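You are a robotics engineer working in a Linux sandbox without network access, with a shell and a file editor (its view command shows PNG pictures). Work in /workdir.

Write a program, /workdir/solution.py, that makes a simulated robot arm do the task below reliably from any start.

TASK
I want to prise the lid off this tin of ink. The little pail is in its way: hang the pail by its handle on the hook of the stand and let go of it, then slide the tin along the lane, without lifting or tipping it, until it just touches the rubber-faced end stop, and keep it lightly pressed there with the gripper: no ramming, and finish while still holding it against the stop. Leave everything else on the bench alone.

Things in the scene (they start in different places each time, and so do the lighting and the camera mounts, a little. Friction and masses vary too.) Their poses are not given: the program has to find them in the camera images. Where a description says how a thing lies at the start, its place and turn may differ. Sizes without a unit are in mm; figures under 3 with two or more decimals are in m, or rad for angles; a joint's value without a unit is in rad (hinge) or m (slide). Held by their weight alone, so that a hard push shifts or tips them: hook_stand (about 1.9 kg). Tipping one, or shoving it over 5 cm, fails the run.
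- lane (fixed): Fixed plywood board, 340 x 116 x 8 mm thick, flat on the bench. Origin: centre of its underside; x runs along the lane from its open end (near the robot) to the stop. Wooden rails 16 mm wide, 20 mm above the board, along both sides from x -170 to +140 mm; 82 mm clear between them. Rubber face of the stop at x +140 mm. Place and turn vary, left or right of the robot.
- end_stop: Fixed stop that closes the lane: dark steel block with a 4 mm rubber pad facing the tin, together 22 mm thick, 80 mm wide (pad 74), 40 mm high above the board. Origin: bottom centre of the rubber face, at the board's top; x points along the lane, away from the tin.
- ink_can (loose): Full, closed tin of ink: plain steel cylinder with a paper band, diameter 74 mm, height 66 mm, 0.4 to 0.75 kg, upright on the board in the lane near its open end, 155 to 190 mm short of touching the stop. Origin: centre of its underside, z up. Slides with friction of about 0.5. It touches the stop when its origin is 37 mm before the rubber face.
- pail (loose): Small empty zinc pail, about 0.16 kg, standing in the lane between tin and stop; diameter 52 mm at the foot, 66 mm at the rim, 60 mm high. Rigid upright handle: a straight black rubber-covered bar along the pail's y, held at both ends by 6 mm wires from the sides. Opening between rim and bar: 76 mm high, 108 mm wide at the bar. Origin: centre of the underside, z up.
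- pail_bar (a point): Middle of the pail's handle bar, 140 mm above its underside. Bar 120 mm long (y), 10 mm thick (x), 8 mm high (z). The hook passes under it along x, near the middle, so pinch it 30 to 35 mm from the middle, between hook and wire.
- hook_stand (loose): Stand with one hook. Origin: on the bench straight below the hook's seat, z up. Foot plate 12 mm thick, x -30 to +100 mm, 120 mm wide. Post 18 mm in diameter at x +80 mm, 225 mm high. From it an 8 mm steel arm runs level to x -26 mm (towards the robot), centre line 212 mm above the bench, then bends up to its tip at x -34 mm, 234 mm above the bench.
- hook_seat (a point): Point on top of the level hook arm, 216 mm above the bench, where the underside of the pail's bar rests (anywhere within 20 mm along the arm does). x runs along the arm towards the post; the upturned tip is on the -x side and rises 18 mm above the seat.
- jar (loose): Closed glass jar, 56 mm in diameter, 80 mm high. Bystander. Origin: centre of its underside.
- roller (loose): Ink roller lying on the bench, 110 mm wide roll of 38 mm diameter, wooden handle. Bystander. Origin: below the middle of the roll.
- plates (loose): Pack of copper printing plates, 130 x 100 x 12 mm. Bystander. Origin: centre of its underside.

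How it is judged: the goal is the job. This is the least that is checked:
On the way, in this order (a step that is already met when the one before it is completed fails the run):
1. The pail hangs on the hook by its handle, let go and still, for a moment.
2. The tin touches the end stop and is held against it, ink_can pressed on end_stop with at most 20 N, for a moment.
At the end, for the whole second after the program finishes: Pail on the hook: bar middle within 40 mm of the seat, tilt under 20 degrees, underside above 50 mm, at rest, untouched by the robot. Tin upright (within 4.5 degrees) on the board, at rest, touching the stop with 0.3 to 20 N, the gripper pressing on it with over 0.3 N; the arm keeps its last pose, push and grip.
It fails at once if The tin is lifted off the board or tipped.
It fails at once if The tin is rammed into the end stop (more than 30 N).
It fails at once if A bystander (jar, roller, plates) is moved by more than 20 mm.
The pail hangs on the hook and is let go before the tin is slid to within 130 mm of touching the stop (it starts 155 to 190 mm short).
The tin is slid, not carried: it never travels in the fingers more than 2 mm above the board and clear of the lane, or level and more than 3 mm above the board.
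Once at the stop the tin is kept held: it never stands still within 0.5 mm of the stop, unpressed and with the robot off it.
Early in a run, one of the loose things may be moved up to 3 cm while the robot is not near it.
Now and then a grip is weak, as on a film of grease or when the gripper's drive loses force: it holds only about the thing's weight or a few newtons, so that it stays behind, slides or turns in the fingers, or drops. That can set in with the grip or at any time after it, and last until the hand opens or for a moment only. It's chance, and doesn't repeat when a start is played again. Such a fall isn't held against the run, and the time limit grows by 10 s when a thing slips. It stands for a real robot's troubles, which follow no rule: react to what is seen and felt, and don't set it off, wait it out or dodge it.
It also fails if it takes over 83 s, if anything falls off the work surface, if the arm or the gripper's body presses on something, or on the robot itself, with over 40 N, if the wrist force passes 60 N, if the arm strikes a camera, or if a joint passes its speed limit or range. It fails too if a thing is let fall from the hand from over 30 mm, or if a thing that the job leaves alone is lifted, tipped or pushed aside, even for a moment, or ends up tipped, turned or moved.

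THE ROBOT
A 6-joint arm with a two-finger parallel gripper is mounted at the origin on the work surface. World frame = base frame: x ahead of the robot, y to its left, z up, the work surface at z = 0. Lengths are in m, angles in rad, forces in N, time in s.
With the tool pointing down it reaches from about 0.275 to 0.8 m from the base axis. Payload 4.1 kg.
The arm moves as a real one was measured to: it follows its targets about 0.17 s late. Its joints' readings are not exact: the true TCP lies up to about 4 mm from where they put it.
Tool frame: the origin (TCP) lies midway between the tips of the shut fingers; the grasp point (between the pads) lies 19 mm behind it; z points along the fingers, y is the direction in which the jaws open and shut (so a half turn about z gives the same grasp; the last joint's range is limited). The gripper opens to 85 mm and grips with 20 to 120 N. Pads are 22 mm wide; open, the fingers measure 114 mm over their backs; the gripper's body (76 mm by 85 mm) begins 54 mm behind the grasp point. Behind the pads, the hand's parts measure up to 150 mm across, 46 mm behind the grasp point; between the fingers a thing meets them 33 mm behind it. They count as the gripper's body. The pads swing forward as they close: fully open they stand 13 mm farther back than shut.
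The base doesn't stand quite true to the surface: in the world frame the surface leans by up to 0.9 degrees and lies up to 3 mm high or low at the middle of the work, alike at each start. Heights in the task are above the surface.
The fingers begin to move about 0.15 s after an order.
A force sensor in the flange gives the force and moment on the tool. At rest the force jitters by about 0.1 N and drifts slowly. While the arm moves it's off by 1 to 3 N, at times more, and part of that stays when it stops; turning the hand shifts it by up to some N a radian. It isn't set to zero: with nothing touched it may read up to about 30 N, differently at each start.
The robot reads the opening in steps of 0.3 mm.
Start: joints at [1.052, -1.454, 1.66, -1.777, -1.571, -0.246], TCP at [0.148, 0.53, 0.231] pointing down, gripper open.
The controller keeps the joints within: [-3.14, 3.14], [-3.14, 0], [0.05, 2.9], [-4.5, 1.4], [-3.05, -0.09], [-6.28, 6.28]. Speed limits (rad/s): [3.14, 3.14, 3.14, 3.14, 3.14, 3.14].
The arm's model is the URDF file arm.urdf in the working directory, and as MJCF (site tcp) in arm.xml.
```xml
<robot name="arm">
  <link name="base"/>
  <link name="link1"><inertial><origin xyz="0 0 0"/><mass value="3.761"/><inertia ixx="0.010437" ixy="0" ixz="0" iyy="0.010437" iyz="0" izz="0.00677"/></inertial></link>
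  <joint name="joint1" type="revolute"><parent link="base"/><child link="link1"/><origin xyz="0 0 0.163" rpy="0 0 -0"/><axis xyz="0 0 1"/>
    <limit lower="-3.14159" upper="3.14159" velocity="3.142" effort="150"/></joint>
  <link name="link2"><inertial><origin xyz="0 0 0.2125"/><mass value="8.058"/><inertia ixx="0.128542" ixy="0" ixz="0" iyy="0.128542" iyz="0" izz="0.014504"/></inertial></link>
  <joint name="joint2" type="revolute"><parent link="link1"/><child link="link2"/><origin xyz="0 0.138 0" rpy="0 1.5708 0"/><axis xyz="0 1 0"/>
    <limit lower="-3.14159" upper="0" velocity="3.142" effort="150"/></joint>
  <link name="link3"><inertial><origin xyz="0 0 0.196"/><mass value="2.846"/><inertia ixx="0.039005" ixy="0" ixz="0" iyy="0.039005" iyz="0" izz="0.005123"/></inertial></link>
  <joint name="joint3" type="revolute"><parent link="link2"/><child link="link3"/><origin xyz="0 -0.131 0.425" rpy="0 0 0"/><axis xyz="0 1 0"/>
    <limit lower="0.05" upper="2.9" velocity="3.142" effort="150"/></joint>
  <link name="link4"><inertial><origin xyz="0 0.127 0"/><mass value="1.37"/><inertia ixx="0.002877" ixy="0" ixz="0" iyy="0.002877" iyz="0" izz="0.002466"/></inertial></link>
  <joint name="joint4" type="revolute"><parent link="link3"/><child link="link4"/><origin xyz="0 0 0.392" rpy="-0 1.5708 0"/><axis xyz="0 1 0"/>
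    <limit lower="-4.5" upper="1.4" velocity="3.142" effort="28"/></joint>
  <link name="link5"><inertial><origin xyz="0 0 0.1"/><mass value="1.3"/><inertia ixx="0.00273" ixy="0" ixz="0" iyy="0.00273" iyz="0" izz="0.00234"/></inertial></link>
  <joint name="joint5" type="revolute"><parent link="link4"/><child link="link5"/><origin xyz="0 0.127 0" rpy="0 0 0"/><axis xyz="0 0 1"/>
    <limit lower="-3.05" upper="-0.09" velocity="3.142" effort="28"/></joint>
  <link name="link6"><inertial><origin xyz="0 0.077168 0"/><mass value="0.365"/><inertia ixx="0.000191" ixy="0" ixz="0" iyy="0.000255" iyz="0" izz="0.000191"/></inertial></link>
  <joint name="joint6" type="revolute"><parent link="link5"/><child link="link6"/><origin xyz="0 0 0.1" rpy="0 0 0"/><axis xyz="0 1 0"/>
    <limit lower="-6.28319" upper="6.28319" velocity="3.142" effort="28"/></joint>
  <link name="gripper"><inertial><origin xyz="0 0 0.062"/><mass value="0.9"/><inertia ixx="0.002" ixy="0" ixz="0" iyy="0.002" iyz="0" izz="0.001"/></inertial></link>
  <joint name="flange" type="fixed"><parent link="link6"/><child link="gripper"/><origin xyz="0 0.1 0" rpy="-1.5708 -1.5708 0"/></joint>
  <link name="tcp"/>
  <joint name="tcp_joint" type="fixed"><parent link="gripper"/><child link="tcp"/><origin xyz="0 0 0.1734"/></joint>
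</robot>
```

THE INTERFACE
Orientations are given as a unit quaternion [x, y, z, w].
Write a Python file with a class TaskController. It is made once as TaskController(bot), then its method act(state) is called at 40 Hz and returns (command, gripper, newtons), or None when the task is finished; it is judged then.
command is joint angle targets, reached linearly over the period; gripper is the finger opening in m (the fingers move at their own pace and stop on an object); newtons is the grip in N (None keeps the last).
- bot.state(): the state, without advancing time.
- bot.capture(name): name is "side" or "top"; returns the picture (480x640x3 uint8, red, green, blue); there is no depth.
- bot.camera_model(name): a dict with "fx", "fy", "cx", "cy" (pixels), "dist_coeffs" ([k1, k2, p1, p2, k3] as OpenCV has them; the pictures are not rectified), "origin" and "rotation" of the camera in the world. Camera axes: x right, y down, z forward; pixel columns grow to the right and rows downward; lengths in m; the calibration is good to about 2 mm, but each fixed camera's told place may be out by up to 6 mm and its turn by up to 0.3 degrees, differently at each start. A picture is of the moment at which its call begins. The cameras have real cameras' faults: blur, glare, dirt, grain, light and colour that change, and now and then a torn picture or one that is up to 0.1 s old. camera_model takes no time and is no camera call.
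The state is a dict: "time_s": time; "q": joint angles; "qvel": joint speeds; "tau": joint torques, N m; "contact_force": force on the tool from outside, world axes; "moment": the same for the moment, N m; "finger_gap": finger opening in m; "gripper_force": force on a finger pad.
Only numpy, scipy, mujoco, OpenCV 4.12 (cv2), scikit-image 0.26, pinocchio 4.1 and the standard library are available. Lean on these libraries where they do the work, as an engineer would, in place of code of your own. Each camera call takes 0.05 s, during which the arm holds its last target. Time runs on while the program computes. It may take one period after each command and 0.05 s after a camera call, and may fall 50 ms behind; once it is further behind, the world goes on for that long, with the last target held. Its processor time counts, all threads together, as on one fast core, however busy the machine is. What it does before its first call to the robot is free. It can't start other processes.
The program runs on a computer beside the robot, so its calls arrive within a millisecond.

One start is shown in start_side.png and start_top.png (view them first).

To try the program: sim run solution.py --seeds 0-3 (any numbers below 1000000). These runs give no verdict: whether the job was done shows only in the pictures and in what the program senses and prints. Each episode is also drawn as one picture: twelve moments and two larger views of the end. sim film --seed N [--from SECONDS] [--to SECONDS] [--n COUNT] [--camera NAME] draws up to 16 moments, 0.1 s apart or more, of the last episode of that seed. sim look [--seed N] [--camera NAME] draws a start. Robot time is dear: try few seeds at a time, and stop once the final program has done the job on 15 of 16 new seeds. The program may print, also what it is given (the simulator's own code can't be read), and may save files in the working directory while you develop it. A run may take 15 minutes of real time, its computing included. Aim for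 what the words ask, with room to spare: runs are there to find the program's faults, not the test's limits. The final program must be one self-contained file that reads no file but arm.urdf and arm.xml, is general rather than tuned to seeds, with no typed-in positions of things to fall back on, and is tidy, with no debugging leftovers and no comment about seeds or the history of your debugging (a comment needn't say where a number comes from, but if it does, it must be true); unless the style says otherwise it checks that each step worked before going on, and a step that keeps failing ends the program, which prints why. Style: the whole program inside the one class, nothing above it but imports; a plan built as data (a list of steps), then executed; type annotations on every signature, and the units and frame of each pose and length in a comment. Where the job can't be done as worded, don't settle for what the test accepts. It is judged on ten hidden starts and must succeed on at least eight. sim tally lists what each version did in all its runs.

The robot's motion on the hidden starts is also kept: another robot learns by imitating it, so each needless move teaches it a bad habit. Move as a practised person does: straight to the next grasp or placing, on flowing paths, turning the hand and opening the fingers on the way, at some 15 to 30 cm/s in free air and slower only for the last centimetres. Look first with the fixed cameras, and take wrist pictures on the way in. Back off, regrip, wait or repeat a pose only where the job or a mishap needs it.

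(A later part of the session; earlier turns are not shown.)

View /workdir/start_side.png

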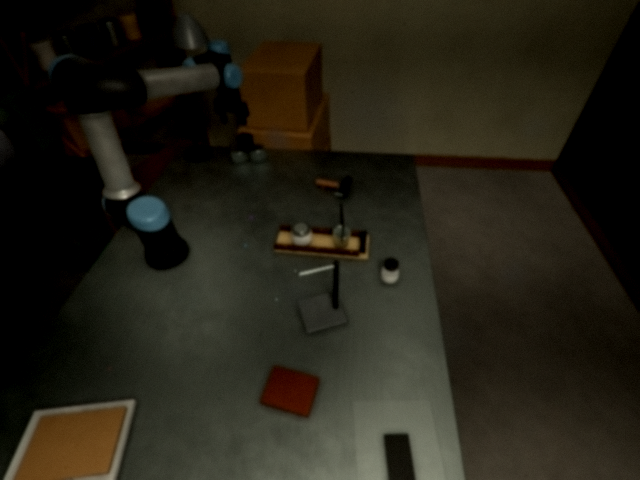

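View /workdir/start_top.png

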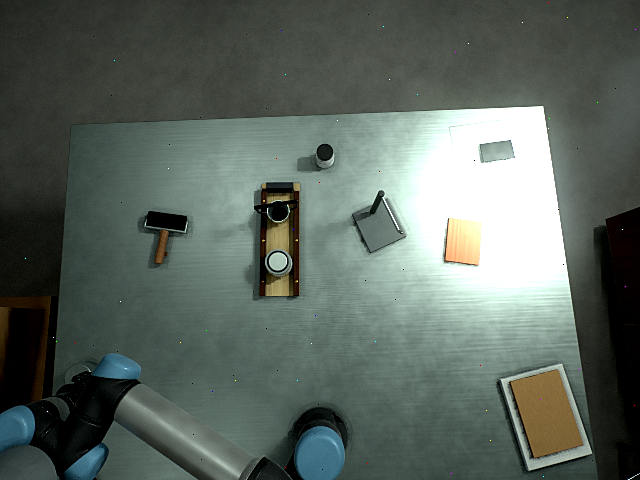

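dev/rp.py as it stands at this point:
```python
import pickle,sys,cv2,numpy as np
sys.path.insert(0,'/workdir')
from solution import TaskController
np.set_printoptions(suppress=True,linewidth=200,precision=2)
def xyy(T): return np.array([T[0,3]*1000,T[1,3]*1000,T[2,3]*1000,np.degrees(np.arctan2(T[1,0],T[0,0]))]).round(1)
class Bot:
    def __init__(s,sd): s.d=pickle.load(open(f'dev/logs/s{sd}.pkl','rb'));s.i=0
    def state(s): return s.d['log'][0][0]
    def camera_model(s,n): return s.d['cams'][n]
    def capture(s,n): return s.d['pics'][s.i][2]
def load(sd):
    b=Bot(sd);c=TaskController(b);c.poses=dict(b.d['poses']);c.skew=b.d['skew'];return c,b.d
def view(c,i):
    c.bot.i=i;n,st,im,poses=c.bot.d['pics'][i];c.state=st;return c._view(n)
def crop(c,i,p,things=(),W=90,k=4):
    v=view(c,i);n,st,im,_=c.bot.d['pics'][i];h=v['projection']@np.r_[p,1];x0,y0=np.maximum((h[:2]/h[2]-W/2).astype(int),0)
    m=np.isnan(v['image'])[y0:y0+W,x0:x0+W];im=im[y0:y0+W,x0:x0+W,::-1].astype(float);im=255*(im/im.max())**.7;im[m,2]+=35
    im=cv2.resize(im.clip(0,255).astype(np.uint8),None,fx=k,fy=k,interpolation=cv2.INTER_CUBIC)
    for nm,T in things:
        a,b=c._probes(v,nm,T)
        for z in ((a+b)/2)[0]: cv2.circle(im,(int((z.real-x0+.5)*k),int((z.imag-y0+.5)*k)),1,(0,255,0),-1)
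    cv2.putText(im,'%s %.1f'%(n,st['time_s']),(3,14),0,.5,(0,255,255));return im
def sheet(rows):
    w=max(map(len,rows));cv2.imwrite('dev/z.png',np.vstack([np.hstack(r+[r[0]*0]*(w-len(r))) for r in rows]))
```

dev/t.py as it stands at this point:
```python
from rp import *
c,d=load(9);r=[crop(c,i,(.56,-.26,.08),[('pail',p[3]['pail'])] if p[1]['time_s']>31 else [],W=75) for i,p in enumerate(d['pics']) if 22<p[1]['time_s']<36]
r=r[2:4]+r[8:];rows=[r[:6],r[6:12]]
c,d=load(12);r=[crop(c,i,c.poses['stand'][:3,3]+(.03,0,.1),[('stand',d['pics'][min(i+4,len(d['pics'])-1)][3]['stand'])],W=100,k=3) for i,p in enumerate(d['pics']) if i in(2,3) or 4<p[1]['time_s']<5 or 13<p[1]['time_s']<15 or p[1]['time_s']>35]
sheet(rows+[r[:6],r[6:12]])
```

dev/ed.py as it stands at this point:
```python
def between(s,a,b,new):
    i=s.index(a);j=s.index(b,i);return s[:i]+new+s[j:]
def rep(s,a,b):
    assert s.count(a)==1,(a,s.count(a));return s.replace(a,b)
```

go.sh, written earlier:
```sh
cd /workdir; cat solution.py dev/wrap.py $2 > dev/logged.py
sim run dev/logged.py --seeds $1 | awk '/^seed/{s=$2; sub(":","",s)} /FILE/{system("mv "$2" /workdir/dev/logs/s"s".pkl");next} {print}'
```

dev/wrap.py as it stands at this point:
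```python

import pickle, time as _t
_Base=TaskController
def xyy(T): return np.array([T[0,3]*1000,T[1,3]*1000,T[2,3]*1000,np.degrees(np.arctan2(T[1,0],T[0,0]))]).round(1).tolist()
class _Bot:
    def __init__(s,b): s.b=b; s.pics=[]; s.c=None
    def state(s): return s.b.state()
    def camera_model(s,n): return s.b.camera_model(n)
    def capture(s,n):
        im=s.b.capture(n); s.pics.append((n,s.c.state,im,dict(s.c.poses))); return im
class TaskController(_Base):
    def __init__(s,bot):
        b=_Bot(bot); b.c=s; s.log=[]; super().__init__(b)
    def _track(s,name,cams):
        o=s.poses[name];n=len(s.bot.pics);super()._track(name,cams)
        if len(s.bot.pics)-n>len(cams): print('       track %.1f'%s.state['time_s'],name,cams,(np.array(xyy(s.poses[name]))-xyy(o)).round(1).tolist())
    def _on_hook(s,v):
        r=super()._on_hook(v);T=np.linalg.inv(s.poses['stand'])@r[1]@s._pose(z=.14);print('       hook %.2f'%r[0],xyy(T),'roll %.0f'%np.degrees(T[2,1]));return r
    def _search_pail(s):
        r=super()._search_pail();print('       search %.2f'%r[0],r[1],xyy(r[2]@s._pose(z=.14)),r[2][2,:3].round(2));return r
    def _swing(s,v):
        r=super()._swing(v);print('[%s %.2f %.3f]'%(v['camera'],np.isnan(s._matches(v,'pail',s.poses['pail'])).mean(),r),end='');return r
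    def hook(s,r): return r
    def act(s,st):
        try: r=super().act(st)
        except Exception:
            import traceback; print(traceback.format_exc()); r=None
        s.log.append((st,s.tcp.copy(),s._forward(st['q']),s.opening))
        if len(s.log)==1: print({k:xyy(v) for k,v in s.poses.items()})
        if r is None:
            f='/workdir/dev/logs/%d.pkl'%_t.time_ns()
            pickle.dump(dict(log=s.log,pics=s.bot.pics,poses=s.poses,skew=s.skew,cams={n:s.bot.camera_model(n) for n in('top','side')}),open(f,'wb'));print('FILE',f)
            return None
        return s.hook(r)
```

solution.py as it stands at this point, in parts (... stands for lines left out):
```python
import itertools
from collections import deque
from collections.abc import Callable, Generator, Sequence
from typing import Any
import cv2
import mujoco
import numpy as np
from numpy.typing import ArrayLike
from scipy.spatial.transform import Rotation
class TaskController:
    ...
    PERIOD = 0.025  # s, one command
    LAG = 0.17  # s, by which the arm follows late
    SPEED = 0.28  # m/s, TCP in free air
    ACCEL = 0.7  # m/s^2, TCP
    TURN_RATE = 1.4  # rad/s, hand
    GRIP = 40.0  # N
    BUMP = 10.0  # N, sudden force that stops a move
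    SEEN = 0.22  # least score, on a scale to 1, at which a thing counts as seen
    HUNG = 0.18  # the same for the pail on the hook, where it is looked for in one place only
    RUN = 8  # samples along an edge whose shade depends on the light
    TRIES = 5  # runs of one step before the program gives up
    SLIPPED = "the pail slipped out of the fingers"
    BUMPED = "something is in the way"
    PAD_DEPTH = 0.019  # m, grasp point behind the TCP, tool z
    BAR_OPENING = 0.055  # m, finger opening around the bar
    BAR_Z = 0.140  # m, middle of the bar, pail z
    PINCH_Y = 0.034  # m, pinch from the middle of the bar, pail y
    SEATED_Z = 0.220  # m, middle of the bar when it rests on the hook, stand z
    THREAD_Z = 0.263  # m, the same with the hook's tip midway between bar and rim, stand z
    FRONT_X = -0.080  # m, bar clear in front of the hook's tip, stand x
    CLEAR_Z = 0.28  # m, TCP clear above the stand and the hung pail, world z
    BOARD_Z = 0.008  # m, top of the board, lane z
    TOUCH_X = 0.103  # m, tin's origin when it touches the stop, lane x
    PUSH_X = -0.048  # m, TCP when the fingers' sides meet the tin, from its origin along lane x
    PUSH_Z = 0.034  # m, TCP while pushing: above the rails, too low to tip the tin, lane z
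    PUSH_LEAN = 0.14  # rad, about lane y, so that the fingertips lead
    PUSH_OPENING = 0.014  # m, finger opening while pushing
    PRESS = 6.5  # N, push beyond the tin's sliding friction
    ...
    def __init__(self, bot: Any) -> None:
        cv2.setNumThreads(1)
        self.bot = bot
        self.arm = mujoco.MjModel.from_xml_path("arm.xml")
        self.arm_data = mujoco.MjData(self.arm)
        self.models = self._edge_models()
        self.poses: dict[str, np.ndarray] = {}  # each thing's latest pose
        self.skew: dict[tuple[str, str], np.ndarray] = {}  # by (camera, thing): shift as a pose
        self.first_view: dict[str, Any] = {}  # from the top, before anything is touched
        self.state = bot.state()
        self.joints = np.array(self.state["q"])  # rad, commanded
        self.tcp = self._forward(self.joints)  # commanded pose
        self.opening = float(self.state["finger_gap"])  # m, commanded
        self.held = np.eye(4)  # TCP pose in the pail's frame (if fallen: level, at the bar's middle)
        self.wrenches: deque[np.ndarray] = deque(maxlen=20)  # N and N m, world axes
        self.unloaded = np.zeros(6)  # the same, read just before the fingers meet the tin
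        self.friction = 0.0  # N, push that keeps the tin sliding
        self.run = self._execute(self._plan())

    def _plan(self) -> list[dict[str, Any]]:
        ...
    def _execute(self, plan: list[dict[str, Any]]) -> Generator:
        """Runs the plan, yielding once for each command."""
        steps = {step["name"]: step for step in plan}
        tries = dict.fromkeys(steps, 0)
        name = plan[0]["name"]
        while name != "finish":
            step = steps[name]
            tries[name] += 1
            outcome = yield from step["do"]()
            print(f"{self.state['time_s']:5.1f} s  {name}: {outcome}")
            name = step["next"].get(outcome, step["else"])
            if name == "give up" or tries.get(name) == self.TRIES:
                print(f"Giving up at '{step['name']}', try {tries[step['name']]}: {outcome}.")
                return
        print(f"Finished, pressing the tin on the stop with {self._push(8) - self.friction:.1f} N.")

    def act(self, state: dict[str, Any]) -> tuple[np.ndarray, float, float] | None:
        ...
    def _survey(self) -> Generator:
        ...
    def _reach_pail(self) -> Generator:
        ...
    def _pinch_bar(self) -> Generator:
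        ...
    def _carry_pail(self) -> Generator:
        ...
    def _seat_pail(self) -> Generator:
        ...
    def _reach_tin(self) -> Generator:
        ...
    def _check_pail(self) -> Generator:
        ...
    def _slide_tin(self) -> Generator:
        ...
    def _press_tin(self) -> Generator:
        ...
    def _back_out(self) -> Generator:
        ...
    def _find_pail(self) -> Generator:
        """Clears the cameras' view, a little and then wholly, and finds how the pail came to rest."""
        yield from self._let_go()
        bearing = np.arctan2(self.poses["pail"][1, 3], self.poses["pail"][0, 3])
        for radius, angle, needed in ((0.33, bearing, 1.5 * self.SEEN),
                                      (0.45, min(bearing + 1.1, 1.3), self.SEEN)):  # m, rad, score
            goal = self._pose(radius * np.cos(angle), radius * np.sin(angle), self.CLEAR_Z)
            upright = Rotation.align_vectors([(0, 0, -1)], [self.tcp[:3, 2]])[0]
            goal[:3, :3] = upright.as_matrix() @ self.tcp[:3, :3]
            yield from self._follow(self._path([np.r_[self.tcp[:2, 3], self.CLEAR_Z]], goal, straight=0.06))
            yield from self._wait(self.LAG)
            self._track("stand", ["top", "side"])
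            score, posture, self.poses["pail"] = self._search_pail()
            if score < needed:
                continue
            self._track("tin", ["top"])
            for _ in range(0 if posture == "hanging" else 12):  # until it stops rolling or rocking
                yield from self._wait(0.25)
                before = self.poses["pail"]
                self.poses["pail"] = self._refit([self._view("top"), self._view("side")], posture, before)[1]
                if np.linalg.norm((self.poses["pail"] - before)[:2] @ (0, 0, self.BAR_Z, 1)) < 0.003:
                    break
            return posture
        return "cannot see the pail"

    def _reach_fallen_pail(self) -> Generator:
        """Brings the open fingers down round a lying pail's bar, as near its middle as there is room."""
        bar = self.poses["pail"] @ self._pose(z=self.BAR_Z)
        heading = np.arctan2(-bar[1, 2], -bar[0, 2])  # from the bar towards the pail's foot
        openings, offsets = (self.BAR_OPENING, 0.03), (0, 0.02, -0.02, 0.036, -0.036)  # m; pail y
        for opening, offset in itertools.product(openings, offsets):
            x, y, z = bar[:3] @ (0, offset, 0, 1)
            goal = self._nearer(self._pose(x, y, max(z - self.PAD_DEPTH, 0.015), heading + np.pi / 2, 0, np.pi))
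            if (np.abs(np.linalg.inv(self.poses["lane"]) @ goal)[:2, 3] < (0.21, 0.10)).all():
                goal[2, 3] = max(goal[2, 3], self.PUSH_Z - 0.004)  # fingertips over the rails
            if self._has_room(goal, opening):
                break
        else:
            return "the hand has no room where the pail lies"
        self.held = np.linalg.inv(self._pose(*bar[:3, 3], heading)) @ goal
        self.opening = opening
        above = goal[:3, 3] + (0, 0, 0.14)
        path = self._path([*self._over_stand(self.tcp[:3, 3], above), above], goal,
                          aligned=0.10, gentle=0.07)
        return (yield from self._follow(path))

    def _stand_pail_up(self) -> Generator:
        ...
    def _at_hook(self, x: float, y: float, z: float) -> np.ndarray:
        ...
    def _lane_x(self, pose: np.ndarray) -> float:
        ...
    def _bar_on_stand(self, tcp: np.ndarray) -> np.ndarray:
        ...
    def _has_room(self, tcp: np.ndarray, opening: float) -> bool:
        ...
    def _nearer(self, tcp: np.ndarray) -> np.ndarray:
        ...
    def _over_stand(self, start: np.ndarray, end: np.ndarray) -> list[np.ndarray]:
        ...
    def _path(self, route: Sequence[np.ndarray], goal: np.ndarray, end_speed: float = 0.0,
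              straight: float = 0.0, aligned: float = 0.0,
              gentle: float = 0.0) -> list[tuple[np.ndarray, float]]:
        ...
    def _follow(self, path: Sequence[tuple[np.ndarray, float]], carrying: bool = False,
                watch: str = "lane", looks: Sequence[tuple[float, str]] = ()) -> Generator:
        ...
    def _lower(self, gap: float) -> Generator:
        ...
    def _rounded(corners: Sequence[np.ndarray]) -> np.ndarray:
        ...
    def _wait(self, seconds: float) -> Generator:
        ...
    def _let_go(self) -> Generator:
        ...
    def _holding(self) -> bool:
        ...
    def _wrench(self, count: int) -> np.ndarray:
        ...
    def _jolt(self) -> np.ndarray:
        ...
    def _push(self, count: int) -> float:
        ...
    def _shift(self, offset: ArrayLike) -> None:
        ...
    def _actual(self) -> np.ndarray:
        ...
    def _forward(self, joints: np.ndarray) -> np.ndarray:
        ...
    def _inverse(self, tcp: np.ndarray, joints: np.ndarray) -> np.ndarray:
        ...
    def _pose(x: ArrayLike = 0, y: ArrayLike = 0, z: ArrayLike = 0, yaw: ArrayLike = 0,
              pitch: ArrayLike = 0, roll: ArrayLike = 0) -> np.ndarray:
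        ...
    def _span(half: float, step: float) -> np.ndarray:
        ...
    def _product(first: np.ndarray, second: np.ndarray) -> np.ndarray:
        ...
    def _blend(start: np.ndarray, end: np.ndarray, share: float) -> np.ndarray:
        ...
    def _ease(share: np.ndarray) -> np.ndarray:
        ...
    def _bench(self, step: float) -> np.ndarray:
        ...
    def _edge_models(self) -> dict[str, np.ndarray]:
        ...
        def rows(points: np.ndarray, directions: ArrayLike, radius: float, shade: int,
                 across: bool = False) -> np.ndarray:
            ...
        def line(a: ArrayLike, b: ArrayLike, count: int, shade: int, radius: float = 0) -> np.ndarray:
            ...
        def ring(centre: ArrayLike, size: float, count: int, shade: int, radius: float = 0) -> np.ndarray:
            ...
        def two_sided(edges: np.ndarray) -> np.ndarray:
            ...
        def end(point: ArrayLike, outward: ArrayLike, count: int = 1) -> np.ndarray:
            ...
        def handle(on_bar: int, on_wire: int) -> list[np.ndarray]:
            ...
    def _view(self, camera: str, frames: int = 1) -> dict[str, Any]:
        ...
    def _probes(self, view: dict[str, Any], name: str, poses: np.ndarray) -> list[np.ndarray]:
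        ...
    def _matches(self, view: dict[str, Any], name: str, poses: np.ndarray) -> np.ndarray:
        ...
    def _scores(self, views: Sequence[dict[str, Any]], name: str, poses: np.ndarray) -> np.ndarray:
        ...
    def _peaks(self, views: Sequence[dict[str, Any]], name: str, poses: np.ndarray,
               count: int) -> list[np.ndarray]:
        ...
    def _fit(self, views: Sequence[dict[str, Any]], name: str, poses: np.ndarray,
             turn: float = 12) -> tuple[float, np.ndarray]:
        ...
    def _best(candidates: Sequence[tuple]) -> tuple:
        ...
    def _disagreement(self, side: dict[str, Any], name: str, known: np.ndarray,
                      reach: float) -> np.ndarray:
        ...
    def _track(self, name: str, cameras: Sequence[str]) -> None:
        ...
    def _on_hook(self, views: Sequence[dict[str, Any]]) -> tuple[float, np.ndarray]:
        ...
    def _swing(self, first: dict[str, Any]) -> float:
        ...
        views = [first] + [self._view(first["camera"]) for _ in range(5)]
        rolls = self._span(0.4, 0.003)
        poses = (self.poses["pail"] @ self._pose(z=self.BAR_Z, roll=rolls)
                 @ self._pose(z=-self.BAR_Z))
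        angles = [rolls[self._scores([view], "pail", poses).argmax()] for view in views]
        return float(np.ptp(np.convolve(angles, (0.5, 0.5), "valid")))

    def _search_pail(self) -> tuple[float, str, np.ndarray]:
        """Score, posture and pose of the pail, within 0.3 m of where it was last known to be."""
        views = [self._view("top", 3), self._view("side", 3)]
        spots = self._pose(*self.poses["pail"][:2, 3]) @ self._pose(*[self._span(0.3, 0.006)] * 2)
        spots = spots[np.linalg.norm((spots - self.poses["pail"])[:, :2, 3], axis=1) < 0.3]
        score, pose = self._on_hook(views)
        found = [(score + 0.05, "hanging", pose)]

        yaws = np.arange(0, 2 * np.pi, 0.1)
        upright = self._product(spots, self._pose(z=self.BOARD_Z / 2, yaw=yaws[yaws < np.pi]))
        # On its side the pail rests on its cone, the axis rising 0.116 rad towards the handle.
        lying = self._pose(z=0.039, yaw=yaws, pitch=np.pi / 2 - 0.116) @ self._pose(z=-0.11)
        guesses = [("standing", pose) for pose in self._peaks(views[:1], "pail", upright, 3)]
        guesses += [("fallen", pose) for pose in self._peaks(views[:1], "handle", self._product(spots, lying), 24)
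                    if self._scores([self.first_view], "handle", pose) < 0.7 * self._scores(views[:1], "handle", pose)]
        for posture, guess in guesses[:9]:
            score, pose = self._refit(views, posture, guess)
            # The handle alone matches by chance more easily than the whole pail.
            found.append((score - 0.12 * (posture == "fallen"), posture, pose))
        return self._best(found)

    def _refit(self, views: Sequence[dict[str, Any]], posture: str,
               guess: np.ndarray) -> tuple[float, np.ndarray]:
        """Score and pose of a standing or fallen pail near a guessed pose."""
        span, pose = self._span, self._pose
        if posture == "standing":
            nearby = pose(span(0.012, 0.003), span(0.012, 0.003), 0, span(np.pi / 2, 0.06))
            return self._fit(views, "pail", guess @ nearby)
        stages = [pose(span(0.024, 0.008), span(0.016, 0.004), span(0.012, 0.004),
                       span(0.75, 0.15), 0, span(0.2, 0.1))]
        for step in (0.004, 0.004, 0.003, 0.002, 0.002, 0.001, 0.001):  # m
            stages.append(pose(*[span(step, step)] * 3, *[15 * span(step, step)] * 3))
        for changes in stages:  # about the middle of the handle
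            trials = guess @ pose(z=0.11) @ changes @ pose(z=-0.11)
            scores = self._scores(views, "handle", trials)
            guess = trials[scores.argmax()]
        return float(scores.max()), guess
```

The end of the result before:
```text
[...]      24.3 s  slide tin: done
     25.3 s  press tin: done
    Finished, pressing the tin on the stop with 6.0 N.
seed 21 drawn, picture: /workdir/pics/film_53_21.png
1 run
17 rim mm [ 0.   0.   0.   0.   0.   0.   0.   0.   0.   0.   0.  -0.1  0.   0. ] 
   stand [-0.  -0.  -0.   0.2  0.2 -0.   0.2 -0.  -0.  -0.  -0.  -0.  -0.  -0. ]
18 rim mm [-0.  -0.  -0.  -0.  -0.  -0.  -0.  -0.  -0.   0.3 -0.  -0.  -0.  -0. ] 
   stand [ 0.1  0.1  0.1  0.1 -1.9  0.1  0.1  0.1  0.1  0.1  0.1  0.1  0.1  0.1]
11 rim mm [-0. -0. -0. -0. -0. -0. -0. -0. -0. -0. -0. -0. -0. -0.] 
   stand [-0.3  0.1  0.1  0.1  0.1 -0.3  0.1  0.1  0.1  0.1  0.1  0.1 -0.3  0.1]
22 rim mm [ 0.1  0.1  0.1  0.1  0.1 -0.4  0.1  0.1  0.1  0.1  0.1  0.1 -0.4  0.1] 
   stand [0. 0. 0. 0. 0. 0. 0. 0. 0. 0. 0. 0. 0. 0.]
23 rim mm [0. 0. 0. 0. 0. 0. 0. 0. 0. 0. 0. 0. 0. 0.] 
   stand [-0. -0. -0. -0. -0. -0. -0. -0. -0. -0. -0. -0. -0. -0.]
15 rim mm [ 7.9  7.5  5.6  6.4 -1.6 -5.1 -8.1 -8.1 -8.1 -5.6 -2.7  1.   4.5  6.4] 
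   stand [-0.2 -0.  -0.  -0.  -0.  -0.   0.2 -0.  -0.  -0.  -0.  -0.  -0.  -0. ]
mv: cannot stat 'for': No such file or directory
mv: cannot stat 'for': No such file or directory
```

```bash
cd /workdir; sed -i 's/pics=s.bot.pics,/pics=s.bot.pics[:60],/' dev/wrap.py; rm -f dev/logs/1*.pkl
cat > dev/drop2.py <<'E'

_W=TaskController
class TaskController(_W):
    t0=None
    def hook(s,r):
        if s.t0 is None and s.state['gripper_force']>20: s.t0=s.state['time_s']+0.5+(abs(s.poses['lane'][0,3])*1e5%1)*1.6%.3; print('drop at',s.t0)
        if s.t0 and 0<s.state['time_s']-s.t0<.3: return r[0],0.0108,r[2]
        return r
    def _plan(s):
        p=super()._plan()
        for x in p:
            if x['name']=='find pail': x['next']={};x['else']='give up'
        return p
E
bash dev/go.sh 13-14 dev/drop2.py | grep -E "seed|search|carry";bash dev/go.sh 2-3 dev/drop2.py | grep -E "seed|search|carry"; for s in 2 3 13 14; do cp dev/logs/s$s.pkl dev/logs/sl$s.pkl; done
cat > dev/t.py <<'E'
from rp import *
r=[]
for sd in (2,3,13,14):
    c,d=load('l%d'%sd);r+=[crop(c,i,(c.poses['lane']@c._pose(.06,0,.04))[:3,3],[('handle',c.poses['pail'])],W=118,k=4) for i in(-2,-1)]
sheet([r[:4],r[4:]])
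E
python dev/t.py
```

View /workdir/dev/z.png

```text
seed 13: ran (16.9 s, 4.6 s of it while the program computed)
      5.8 s  carry pail: the pail slipped out of the fingers
           search 0.30 standing [467.7, -188.2, 144.0, 22.2] [0. 0. 1.]
           search 0.30 standing [469.0, -191.2, 144.0, 21.5] [0. 0. 1.]
seed 14: ran (12.34 s, 2.44 s of it while the program computed)
      6.0 s  carry pail: the pail slipped out of the fingers
           search 0.47 fallen [470.9, 116.1, 38.6, 28.5] [-0.76 -0.64  0.06]
seed 13 drawn, picture: /workdir/pics/film_55_13.png
seed 14 drawn, picture: /workdir/pics/film_55_14.png
seed 2: ran (11.4 s, 2.4 s of it while the program computed)
      5.1 s  carry pail: the pail slipped out of the fingers
           search 0.39 fallen [412.9, 150.8, 28.1, -105.9] [-0.84  0.52  0.13]
seed 3: ran (12.01 s, 2.53 s of it while the program computed)
      5.8 s  carry pail: the pail slipped out of the fingers
           search 0.42 standing [525.9, -169.1, 144.0, 168.1] [0. 0. 1.]
seed 2 drawn, picture: /workdir/pics/film_57_2.png
seed 3 drawn, picture: /workdir/pics/film_57_3.png
```

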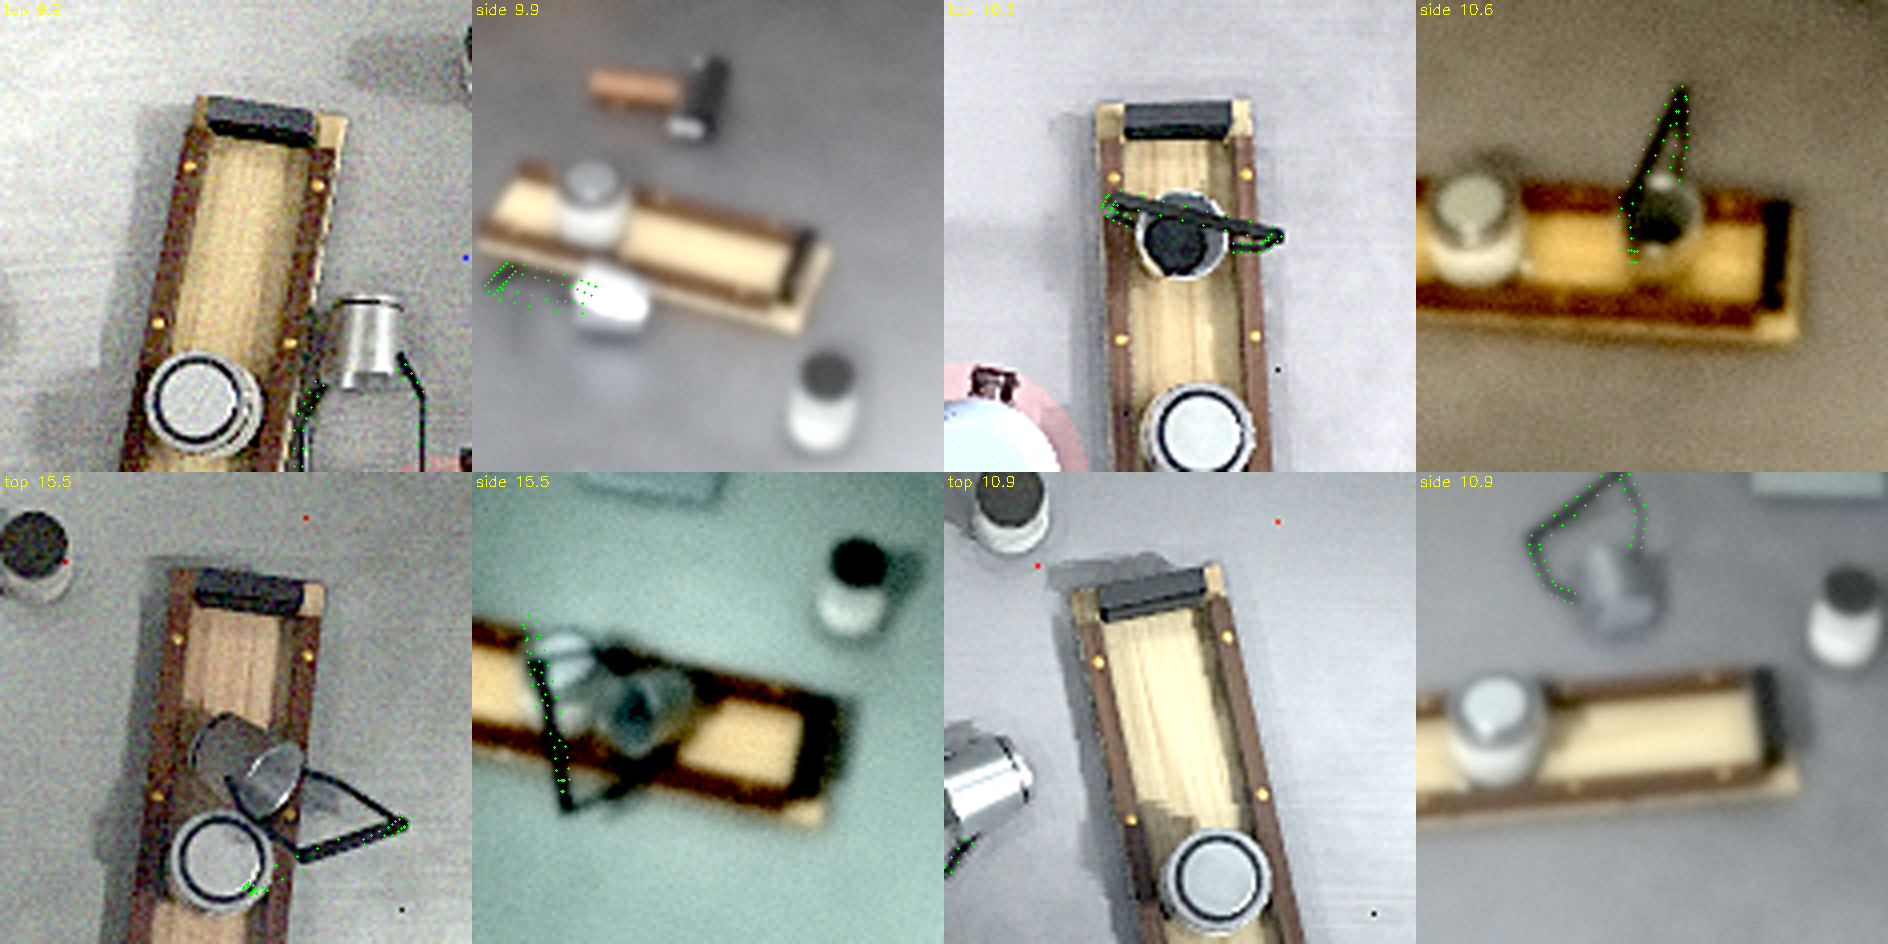

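```bash
cd /workdir; cat > dev/e6.py <<'E'
from ed import *
s=open('solution.py').read()
s=s[:s.index('    def _search_pail')]+'''    def _search_pail(self) -> tuple[float, str, np.ndarray]:
        """Score, posture and pose of the pail, within 0.3 m of where it was last known to be."""
        span, pose = self._span, self._pose
        views = [self._view("top", 3), self._view("side", 3)]
        last = pose(*self.poses["pail"][:2, 3])
        floor = pose(z=self.BOARD_Z / 2)  # near enough for both bench and board
        score, standing = self._refit(views, "standing", last @ floor)
        if score > self.SURE:
            return score, "standing", standing
        score, hanging = self._on_hook(views)
        found = [(score + 0.05, "hanging", hanging)]

        spots = pose(span(0.3, 0.006), span(0.3, 0.006))
        spots = last @ spots[np.linalg.norm(spots[:, :2, 3], axis=1) < 0.3]
        upright = self._product(spots, floor @ pose(yaw=span(np.pi / 2, 0.1)))
        # On its side the pail rests on its cone, the axis rising 0.116 rad towards the handle.
        lying = pose(z=0.039, yaw=span(np.pi, 0.1), pitch=np.pi / 2 - 0.116) @ pose(z=-0.11)
        guesses = self._peaks(views[:1], "pail", upright, 4)
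        for guess in guesses:
            score, standing = self._refit(views, "standing", guess)
            found.append((score, "standing", standing))
        guesses = np.array(guesses + self._peaks(views[:1], "handle", self._product(spots, lying), 24))
        now, before = (self._scores([view], "handle", guesses) for view in (views[0], self.first_view))
        for guess in guesses[before < 0.7 * now][:6]:  # only edges that weren't there at the start
            score, fallen = self._refit(views, "fallen", self._slant(views, guess))
            if fallen[2, 2] < 0.95:  # marked down, as the handle alone matches by chance more easily
                found.append((score - 0.12, "fallen", fallen))
        return self._best(found)

    def _slant(self, views: Sequence[dict[str, Any]], guess: np.ndarray) -> np.ndarray:
        """The best pail pose, of any height and slant, whose bar is where the guess's is from above."""
        span, pose = self._span, self._pose
        bar = guess @ pose(z=self.BAR_Z)
        ray = self.bot.camera_model("top")["origin"] - bar[:3, 3]
        heading = np.arctan2(-bar[0, 1], bar[1, 1])
        middles = np.array([pose(*bar[:3, 3] + ray * (z - bar[2, 3]) / ray[2], heading)
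                            for z in np.arange(0.025, 0.14, 0.012)])
        slants = self._product(pose(y=span(0.024, 0.008), yaw=span(0.15, 0.15), roll=span(1.0, 0.2)),
                               pose(pitch=span(1.75, 0.25)) @ pose(z=-self.BAR_Z))
        poses = self._product(middles, slants)
        poses = poses[np.abs(poses[:, 2, 3] - 0.03) < 0.025]  # the foot rests on something low
        return poses[self._scores(views, "handle", poses).argmax()]

'''+s[s.index('    def _refit'):]
s=rep(s,'1.5 * self.SEEN','self.SURE');s=rep(s,'1.3), self.SEEN)','1.3), 0.85 * self.SURE)')
s=rep(s,'    HUNG =','    SURE = 0.33  # the same for a lost pail, which may lie anywhere and anyhow\n    HUNG =')
s=between(s,'        heading = np.arctan2(-bar[1, 2]','            if (np.abs(np.lin','''        # The handle's frame: at the bar's middle, x towards the pail's foot, y level.
        angles = np.arctan2(-bar[1, 2], -bar[0, 2]), np.arcsin(bar[2, 2])
        pinch = self._pose(z=-self.PAD_DEPTH, yaw=np.pi / 2, roll=np.pi)
        offsets = np.array([0, 0.02, -0.02, 0.036, -0.036])  # m, pail y
        offsets = offsets[np.abs(offsets - 0.02 * bar[2, 1]).argsort()]  # a steep bar: higher up
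        for opening, offset in itertools.product((self.BAR_OPENING, 0.03), offsets):
            goal = self._nearer(self._pose(*bar[:3] @ (0, offset, 0, 1), *angles) @ pinch)
            goal[2, 3] = max(goal[2, 3], 0.018)  # fingertips over the bench
''')
s=rep(s,'self._pose(*bar[:3, 3], heading)) @ goal','self._pose(*bar[:3, 3], *angles)) @ goal')
s=rep(s,'above = goal[:3, 3] + (0, 0, 0.14)','above = goal[:3, 3] - 0.14 * goal[:3, 2]')
s=rep(s,"(if fallen: level, at the bar's middle)","(if fallen: in the handle's)")
s=between(s,'            if name == "give up"','        print(f"Finished','''            if name == "give up":
                print(f"Giving up: {outcome}.")
                return
            if tries.get(name) == self.TRIES:
                print(f"Giving up: '{name}' was tried {self.TRIES} times, with the outcomes above.")
                return
''')
open('solution.py','w').write(s)
E
python dev/e6.py; cat > dev/t.py <<'E'
from rp import *
import time
r=[]
for sd in 'd8 d9 d10 d11 d12 d13 l2 l3 l13 l14'.split():
    c,d=load(sd)
    for k in('top','side'): c.skew[k,'handle']=c.skew[k,'pail']
    c.first_view=view(c,0);vs={'top':view(c,-2),'side':view(c,-1)}
    c.poses['pail']=c._pose(*[l[1][:2,3] for l in d['log'] if l[0]['gripper_force']>5 and l[0]['finger_gap']>.005][-1])
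    ov=c._view;c._view=lambda n,f=1:vs[n];t=time.process_time()
    s,p,T=c._search_pail();c._view=ov
    print(sd,round(time.process_time()-t,2),round(s,2),p,'bar',xyy(T@c._pose(z=.14)),T[2,:3])
    r+=[crop(c,i,(T@c._pose(z=.08))[:3,3],[('handle',T)],W=80,k=4) for i in(-2,-1)]
sheet([r[i:i+6] for i in range(0,20,6)])
E
OMP_NUM_THREADS=1 python dev/t.py; bash dev/go.sh 13 dev/drop.py; bash dev/go.sh 8 dev/drop.py;  bash dev/go.sh 19-20 dev/drop.py
```

View /workdir/dev/z.png

```text
d8 2.73 0.44 fallen bar [ 383.3  263.3   14.  -179.6] [-0.94  0.29  0.2 ]
d9 2.66 0.48 fallen bar [470.5 163.6  42.9  -9.7] [ 0.99 -0.05  0.13]
d10 2.53 0.53 fallen bar [ 522.7 -186.8   30.3  173.6] [-0.88 -0.46  0.1 ]
d11 2.62 0.35 hanging bar [433.  -62.9 220.  -22.1] [0. 0. 1.]
d12 2.31 0.47 fallen bar [ 279.4  285.7   35.3 -128.1] [0.78 0.62 0.08]
d13 2.43 0.52 fallen bar [273.2 175.2  38.6  60.6] [-0.75 -0.65  0.13]
l2 2.54 0.39 fallen bar [412.  150.8  29.1  73.3] [ 0.83 -0.53  0.14]
l3 2.55 0.43 standing bar [ 525.8 -168.7  144.   -12.5] [0. 0. 1.]
l13 2.62 0.54 fallen bar [ 477.8 -211.3  103.   -20.6] [0.58 0.67 0.45]
l14 2.76 0.48 fallen bar [ 469.7  117.    37.4 -151.1] [0.78 0.62 0.04]
seed 13: ran (37.66 s, 2.63 s of it while the program computed)
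  peaks (forces smoothed over 0.04 s; joint_speed as a share of its limit): {'wrist_N': 10.22, 'joint_speed': 0.63}
  printed:
    {'tin': [469.8, -120.1, 8.0, 0.0], 'lane': [525.1, -126.6, 0.0, -8.2], 'pail': [573.6, -131.9, 8.0, -6.7], 'stand': [474.1, 229.4, 0.0, -6.8]}
      0.5 s  survey: done
      4.2 s  reach pail: done
           track 4.3 stand ['top', 'side'] [-6.2, -26.8, 0.0, 0.0]
    drop at 5.2784663991552785
      4.8 s  pinch bar: done
      5.8 s  carry pail: the pail slipped out of the fingers
           hook 0.07 [12.2, 9.0, 220.0, 7.8] roll -8
           search 0.54 fallen [477.0, -211.4, 103.8, -21.1] [0.59 0.67 0.46]
     10.6 s  find pail: fallen
     13.0 s  reach fallen pail: done
     13.6 s  pinch fallen bar: done
     20.8 s  stand pail up: done
           search 0.47 standing [558.5, 5.1, 144.0, 45.4] [0. 0. 1.]
     23.4 s  find pail: standing
     25.3 s  reach pail: done
     25.8 s  pinch bar: done
     28.1 s  carry pail: done
     28.7 s  seat pail: done
     31.6 s  reach tin: done
           hook 0.43 [4.3, 5.5, 220.0, -2.4] roll 0
    [top 0.00 0.018] 31.6 s  check pail: done
     35.4 s  slide tin: done
     36.3 s  press tin: done
    Finished, pressing the tin on the stop with 5.9 N.
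seed 13 drawn, picture: /workdir/pics/film_58_13.png
1 run
seed 8: ran (42.47 s, 5.02 s of it while the program computed)
  peaks (forces smoothed over 0.04 s; joint_speed as a share of its limit): {'wrist_N': 10.57, 'joint_speed': 0.53}
  printed:
    {'tin': [365.6, 310.7, 8.0, 0.0], 'lane': [436.7, 323.2, 0.0, 9.8], 'pail': [478.0, 333.4, 8.0, -2.9], 'stand': [565.7, -154.3, 0.0, -1.5]}
      0.5 s  survey: done
      2.8 s  reach pail: done
           track 2.8 stand ['top', 'side'] [15.1, 3.1, 0.0, -0.3]
    drop at 4.161790697358083
      3.4 s  pinch bar: done
      4.7 s  carry pail: the pail slipped out of the fingers
           hook 0.11 [25.3, 15.1, 220.0, 7.4] roll 4
           search 0.30 fallen [355.7, 223.7, 31.5, -111.9] [0.78 0.62 0.01]
           hook 0.11 [25.3, 15.1, 220.0, 7.4] roll 4
           search 0.44 fallen [355.3, 217.9, 35.3, 80.6] [-0.82 -0.56  0.08]
     14.3 s  find pail: fallen
     16.9 s  reach fallen pail: done
     17.5 s  pinch fallen bar: done
     24.4 s  stand pail up: done
           search 0.43 standing [456.8, 187.6, 144.0, -53.3] [0. 0. 1.]
     26.9 s  find pail: standing
           track 27.9 pail ['side'] [0.0, 0.0, 0.0, 0.0]
     28.9 s  reach pail: done
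     29.4 s  pinch bar: done
     31.9 s  carry pail: done
     33.0 s  seat pail: done
     36.3 s  reach tin: done
           hook 0.52 [0.5, -6.0, 220.0, -0.3] roll 4
    [top 0.00 0.002] 36.3 s  check pail: done
     40.2 s  slide tin: done
     41.1 s  press tin: done
    Finished, pressing the tin on the stop with 6.2 N.
seed 8 drawn, picture: /workdir/pics/film_59_8.png
1 run
seed 19: ran (39.43 s, 2.58 s of it while the program computed)
  peaks (forces smoothed over 0.04 s; joint_speed as a share of its limit): {'wrist_N': 10.34, 'joint_speed': 0.54}
  printed:
    {'tin': [495.0, -127.6, 8.0, 0.0], 'lane': [550.5, -143.3, 0.0, -15.0], 'pail': [605.6, -157.3, 8.0, -18.9], 'stand': [630.4, 302.9, 0.0, 3.3]}
      0.5 s  survey: done
      4.3 s  reach pail: done
           track 4.4 stand ['top', 'side'] [18.3, 10.1, 0.0, 1.1]
    drop at 6.330946057697293
      4.9 s  pinch bar: done
      6.9 s  carry pail: the pail slipped out of the fingers
           hook 0.10 [29.6, 15.8, 220.0, -1.7] roll 12
           search 0.52 fallen [468.3, 262.2, 38.8, 162.8] [-0.99  0.07  0.1 ]
     12.1 s  find pail: fallen
     14.4 s  reach fallen pail: done
     15.0 s  pinch fallen bar: done
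     21.7 s  stand pail up: done
           search 0.48 standing [585.6, -10.7, 144.0, 62.9] [0. 0. 1.]
     24.3 s  find pail: standing
     26.3 s  reach pail: done
     26.8 s  pinch bar: done
     29.3 s  carry pail: done
     30.0 s  seat pail: done
     33.3 s  reach tin: done
           hook 0.49 [5.2, 9.4, 220.0, -0.7] roll -4
    [top 0.00 0.000] 33.3 s  check pail: done
     37.2 s  slide tin: done
     38.1 s  press tin: done
    Finished, pressing the tin on the stop with 6.2 N.
seed 20: ran (12.0 s, 2.75 s of it while the program computed)
  peaks (forces smoothed over 0.04 s; joint_speed as a share of its limit): {'wrist_N': 2.31, 'joint_speed': 0.33}
  printed:
    {'tin': [396.0, -166.2, 8.0, 0.0], 'lane': [467.5, -164.8, 0.0, 1.0], 'pail': [507.5, -167.0, 8.0, 15.5], 'stand': [551.1, 122.1, 0.0, 17.5]}
      0.5 s  survey: done
      4.2 s  reach pail: done
           track 4.2 stand ['top', 'side'] [-3.9, -22.2, 0.0, -0.3]
    drop at 5.125213329098187
      4.7 s  pinch bar: done
      5.7 s  carry pail: the pail slipped out of the fingers
           hook 0.06 [-23.5, 0.2, 220.0, -10.5] roll -12
           search 0.36 fallen [379.0, -138.4, 45.1, 59.9] [ 0.43 -0.9   0.06]
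     10.6 s  find pail: fallen
     10.6 s  reach fallen pail: the hand has no room where the pail lies
    Giving up: the hand has no room where the pail lies.
seed 19 drawn, picture: /workdir/pics/film_61_19.png
seed 20 drawn, picture: /workdir/pics/film_61_20.png
2 run
```

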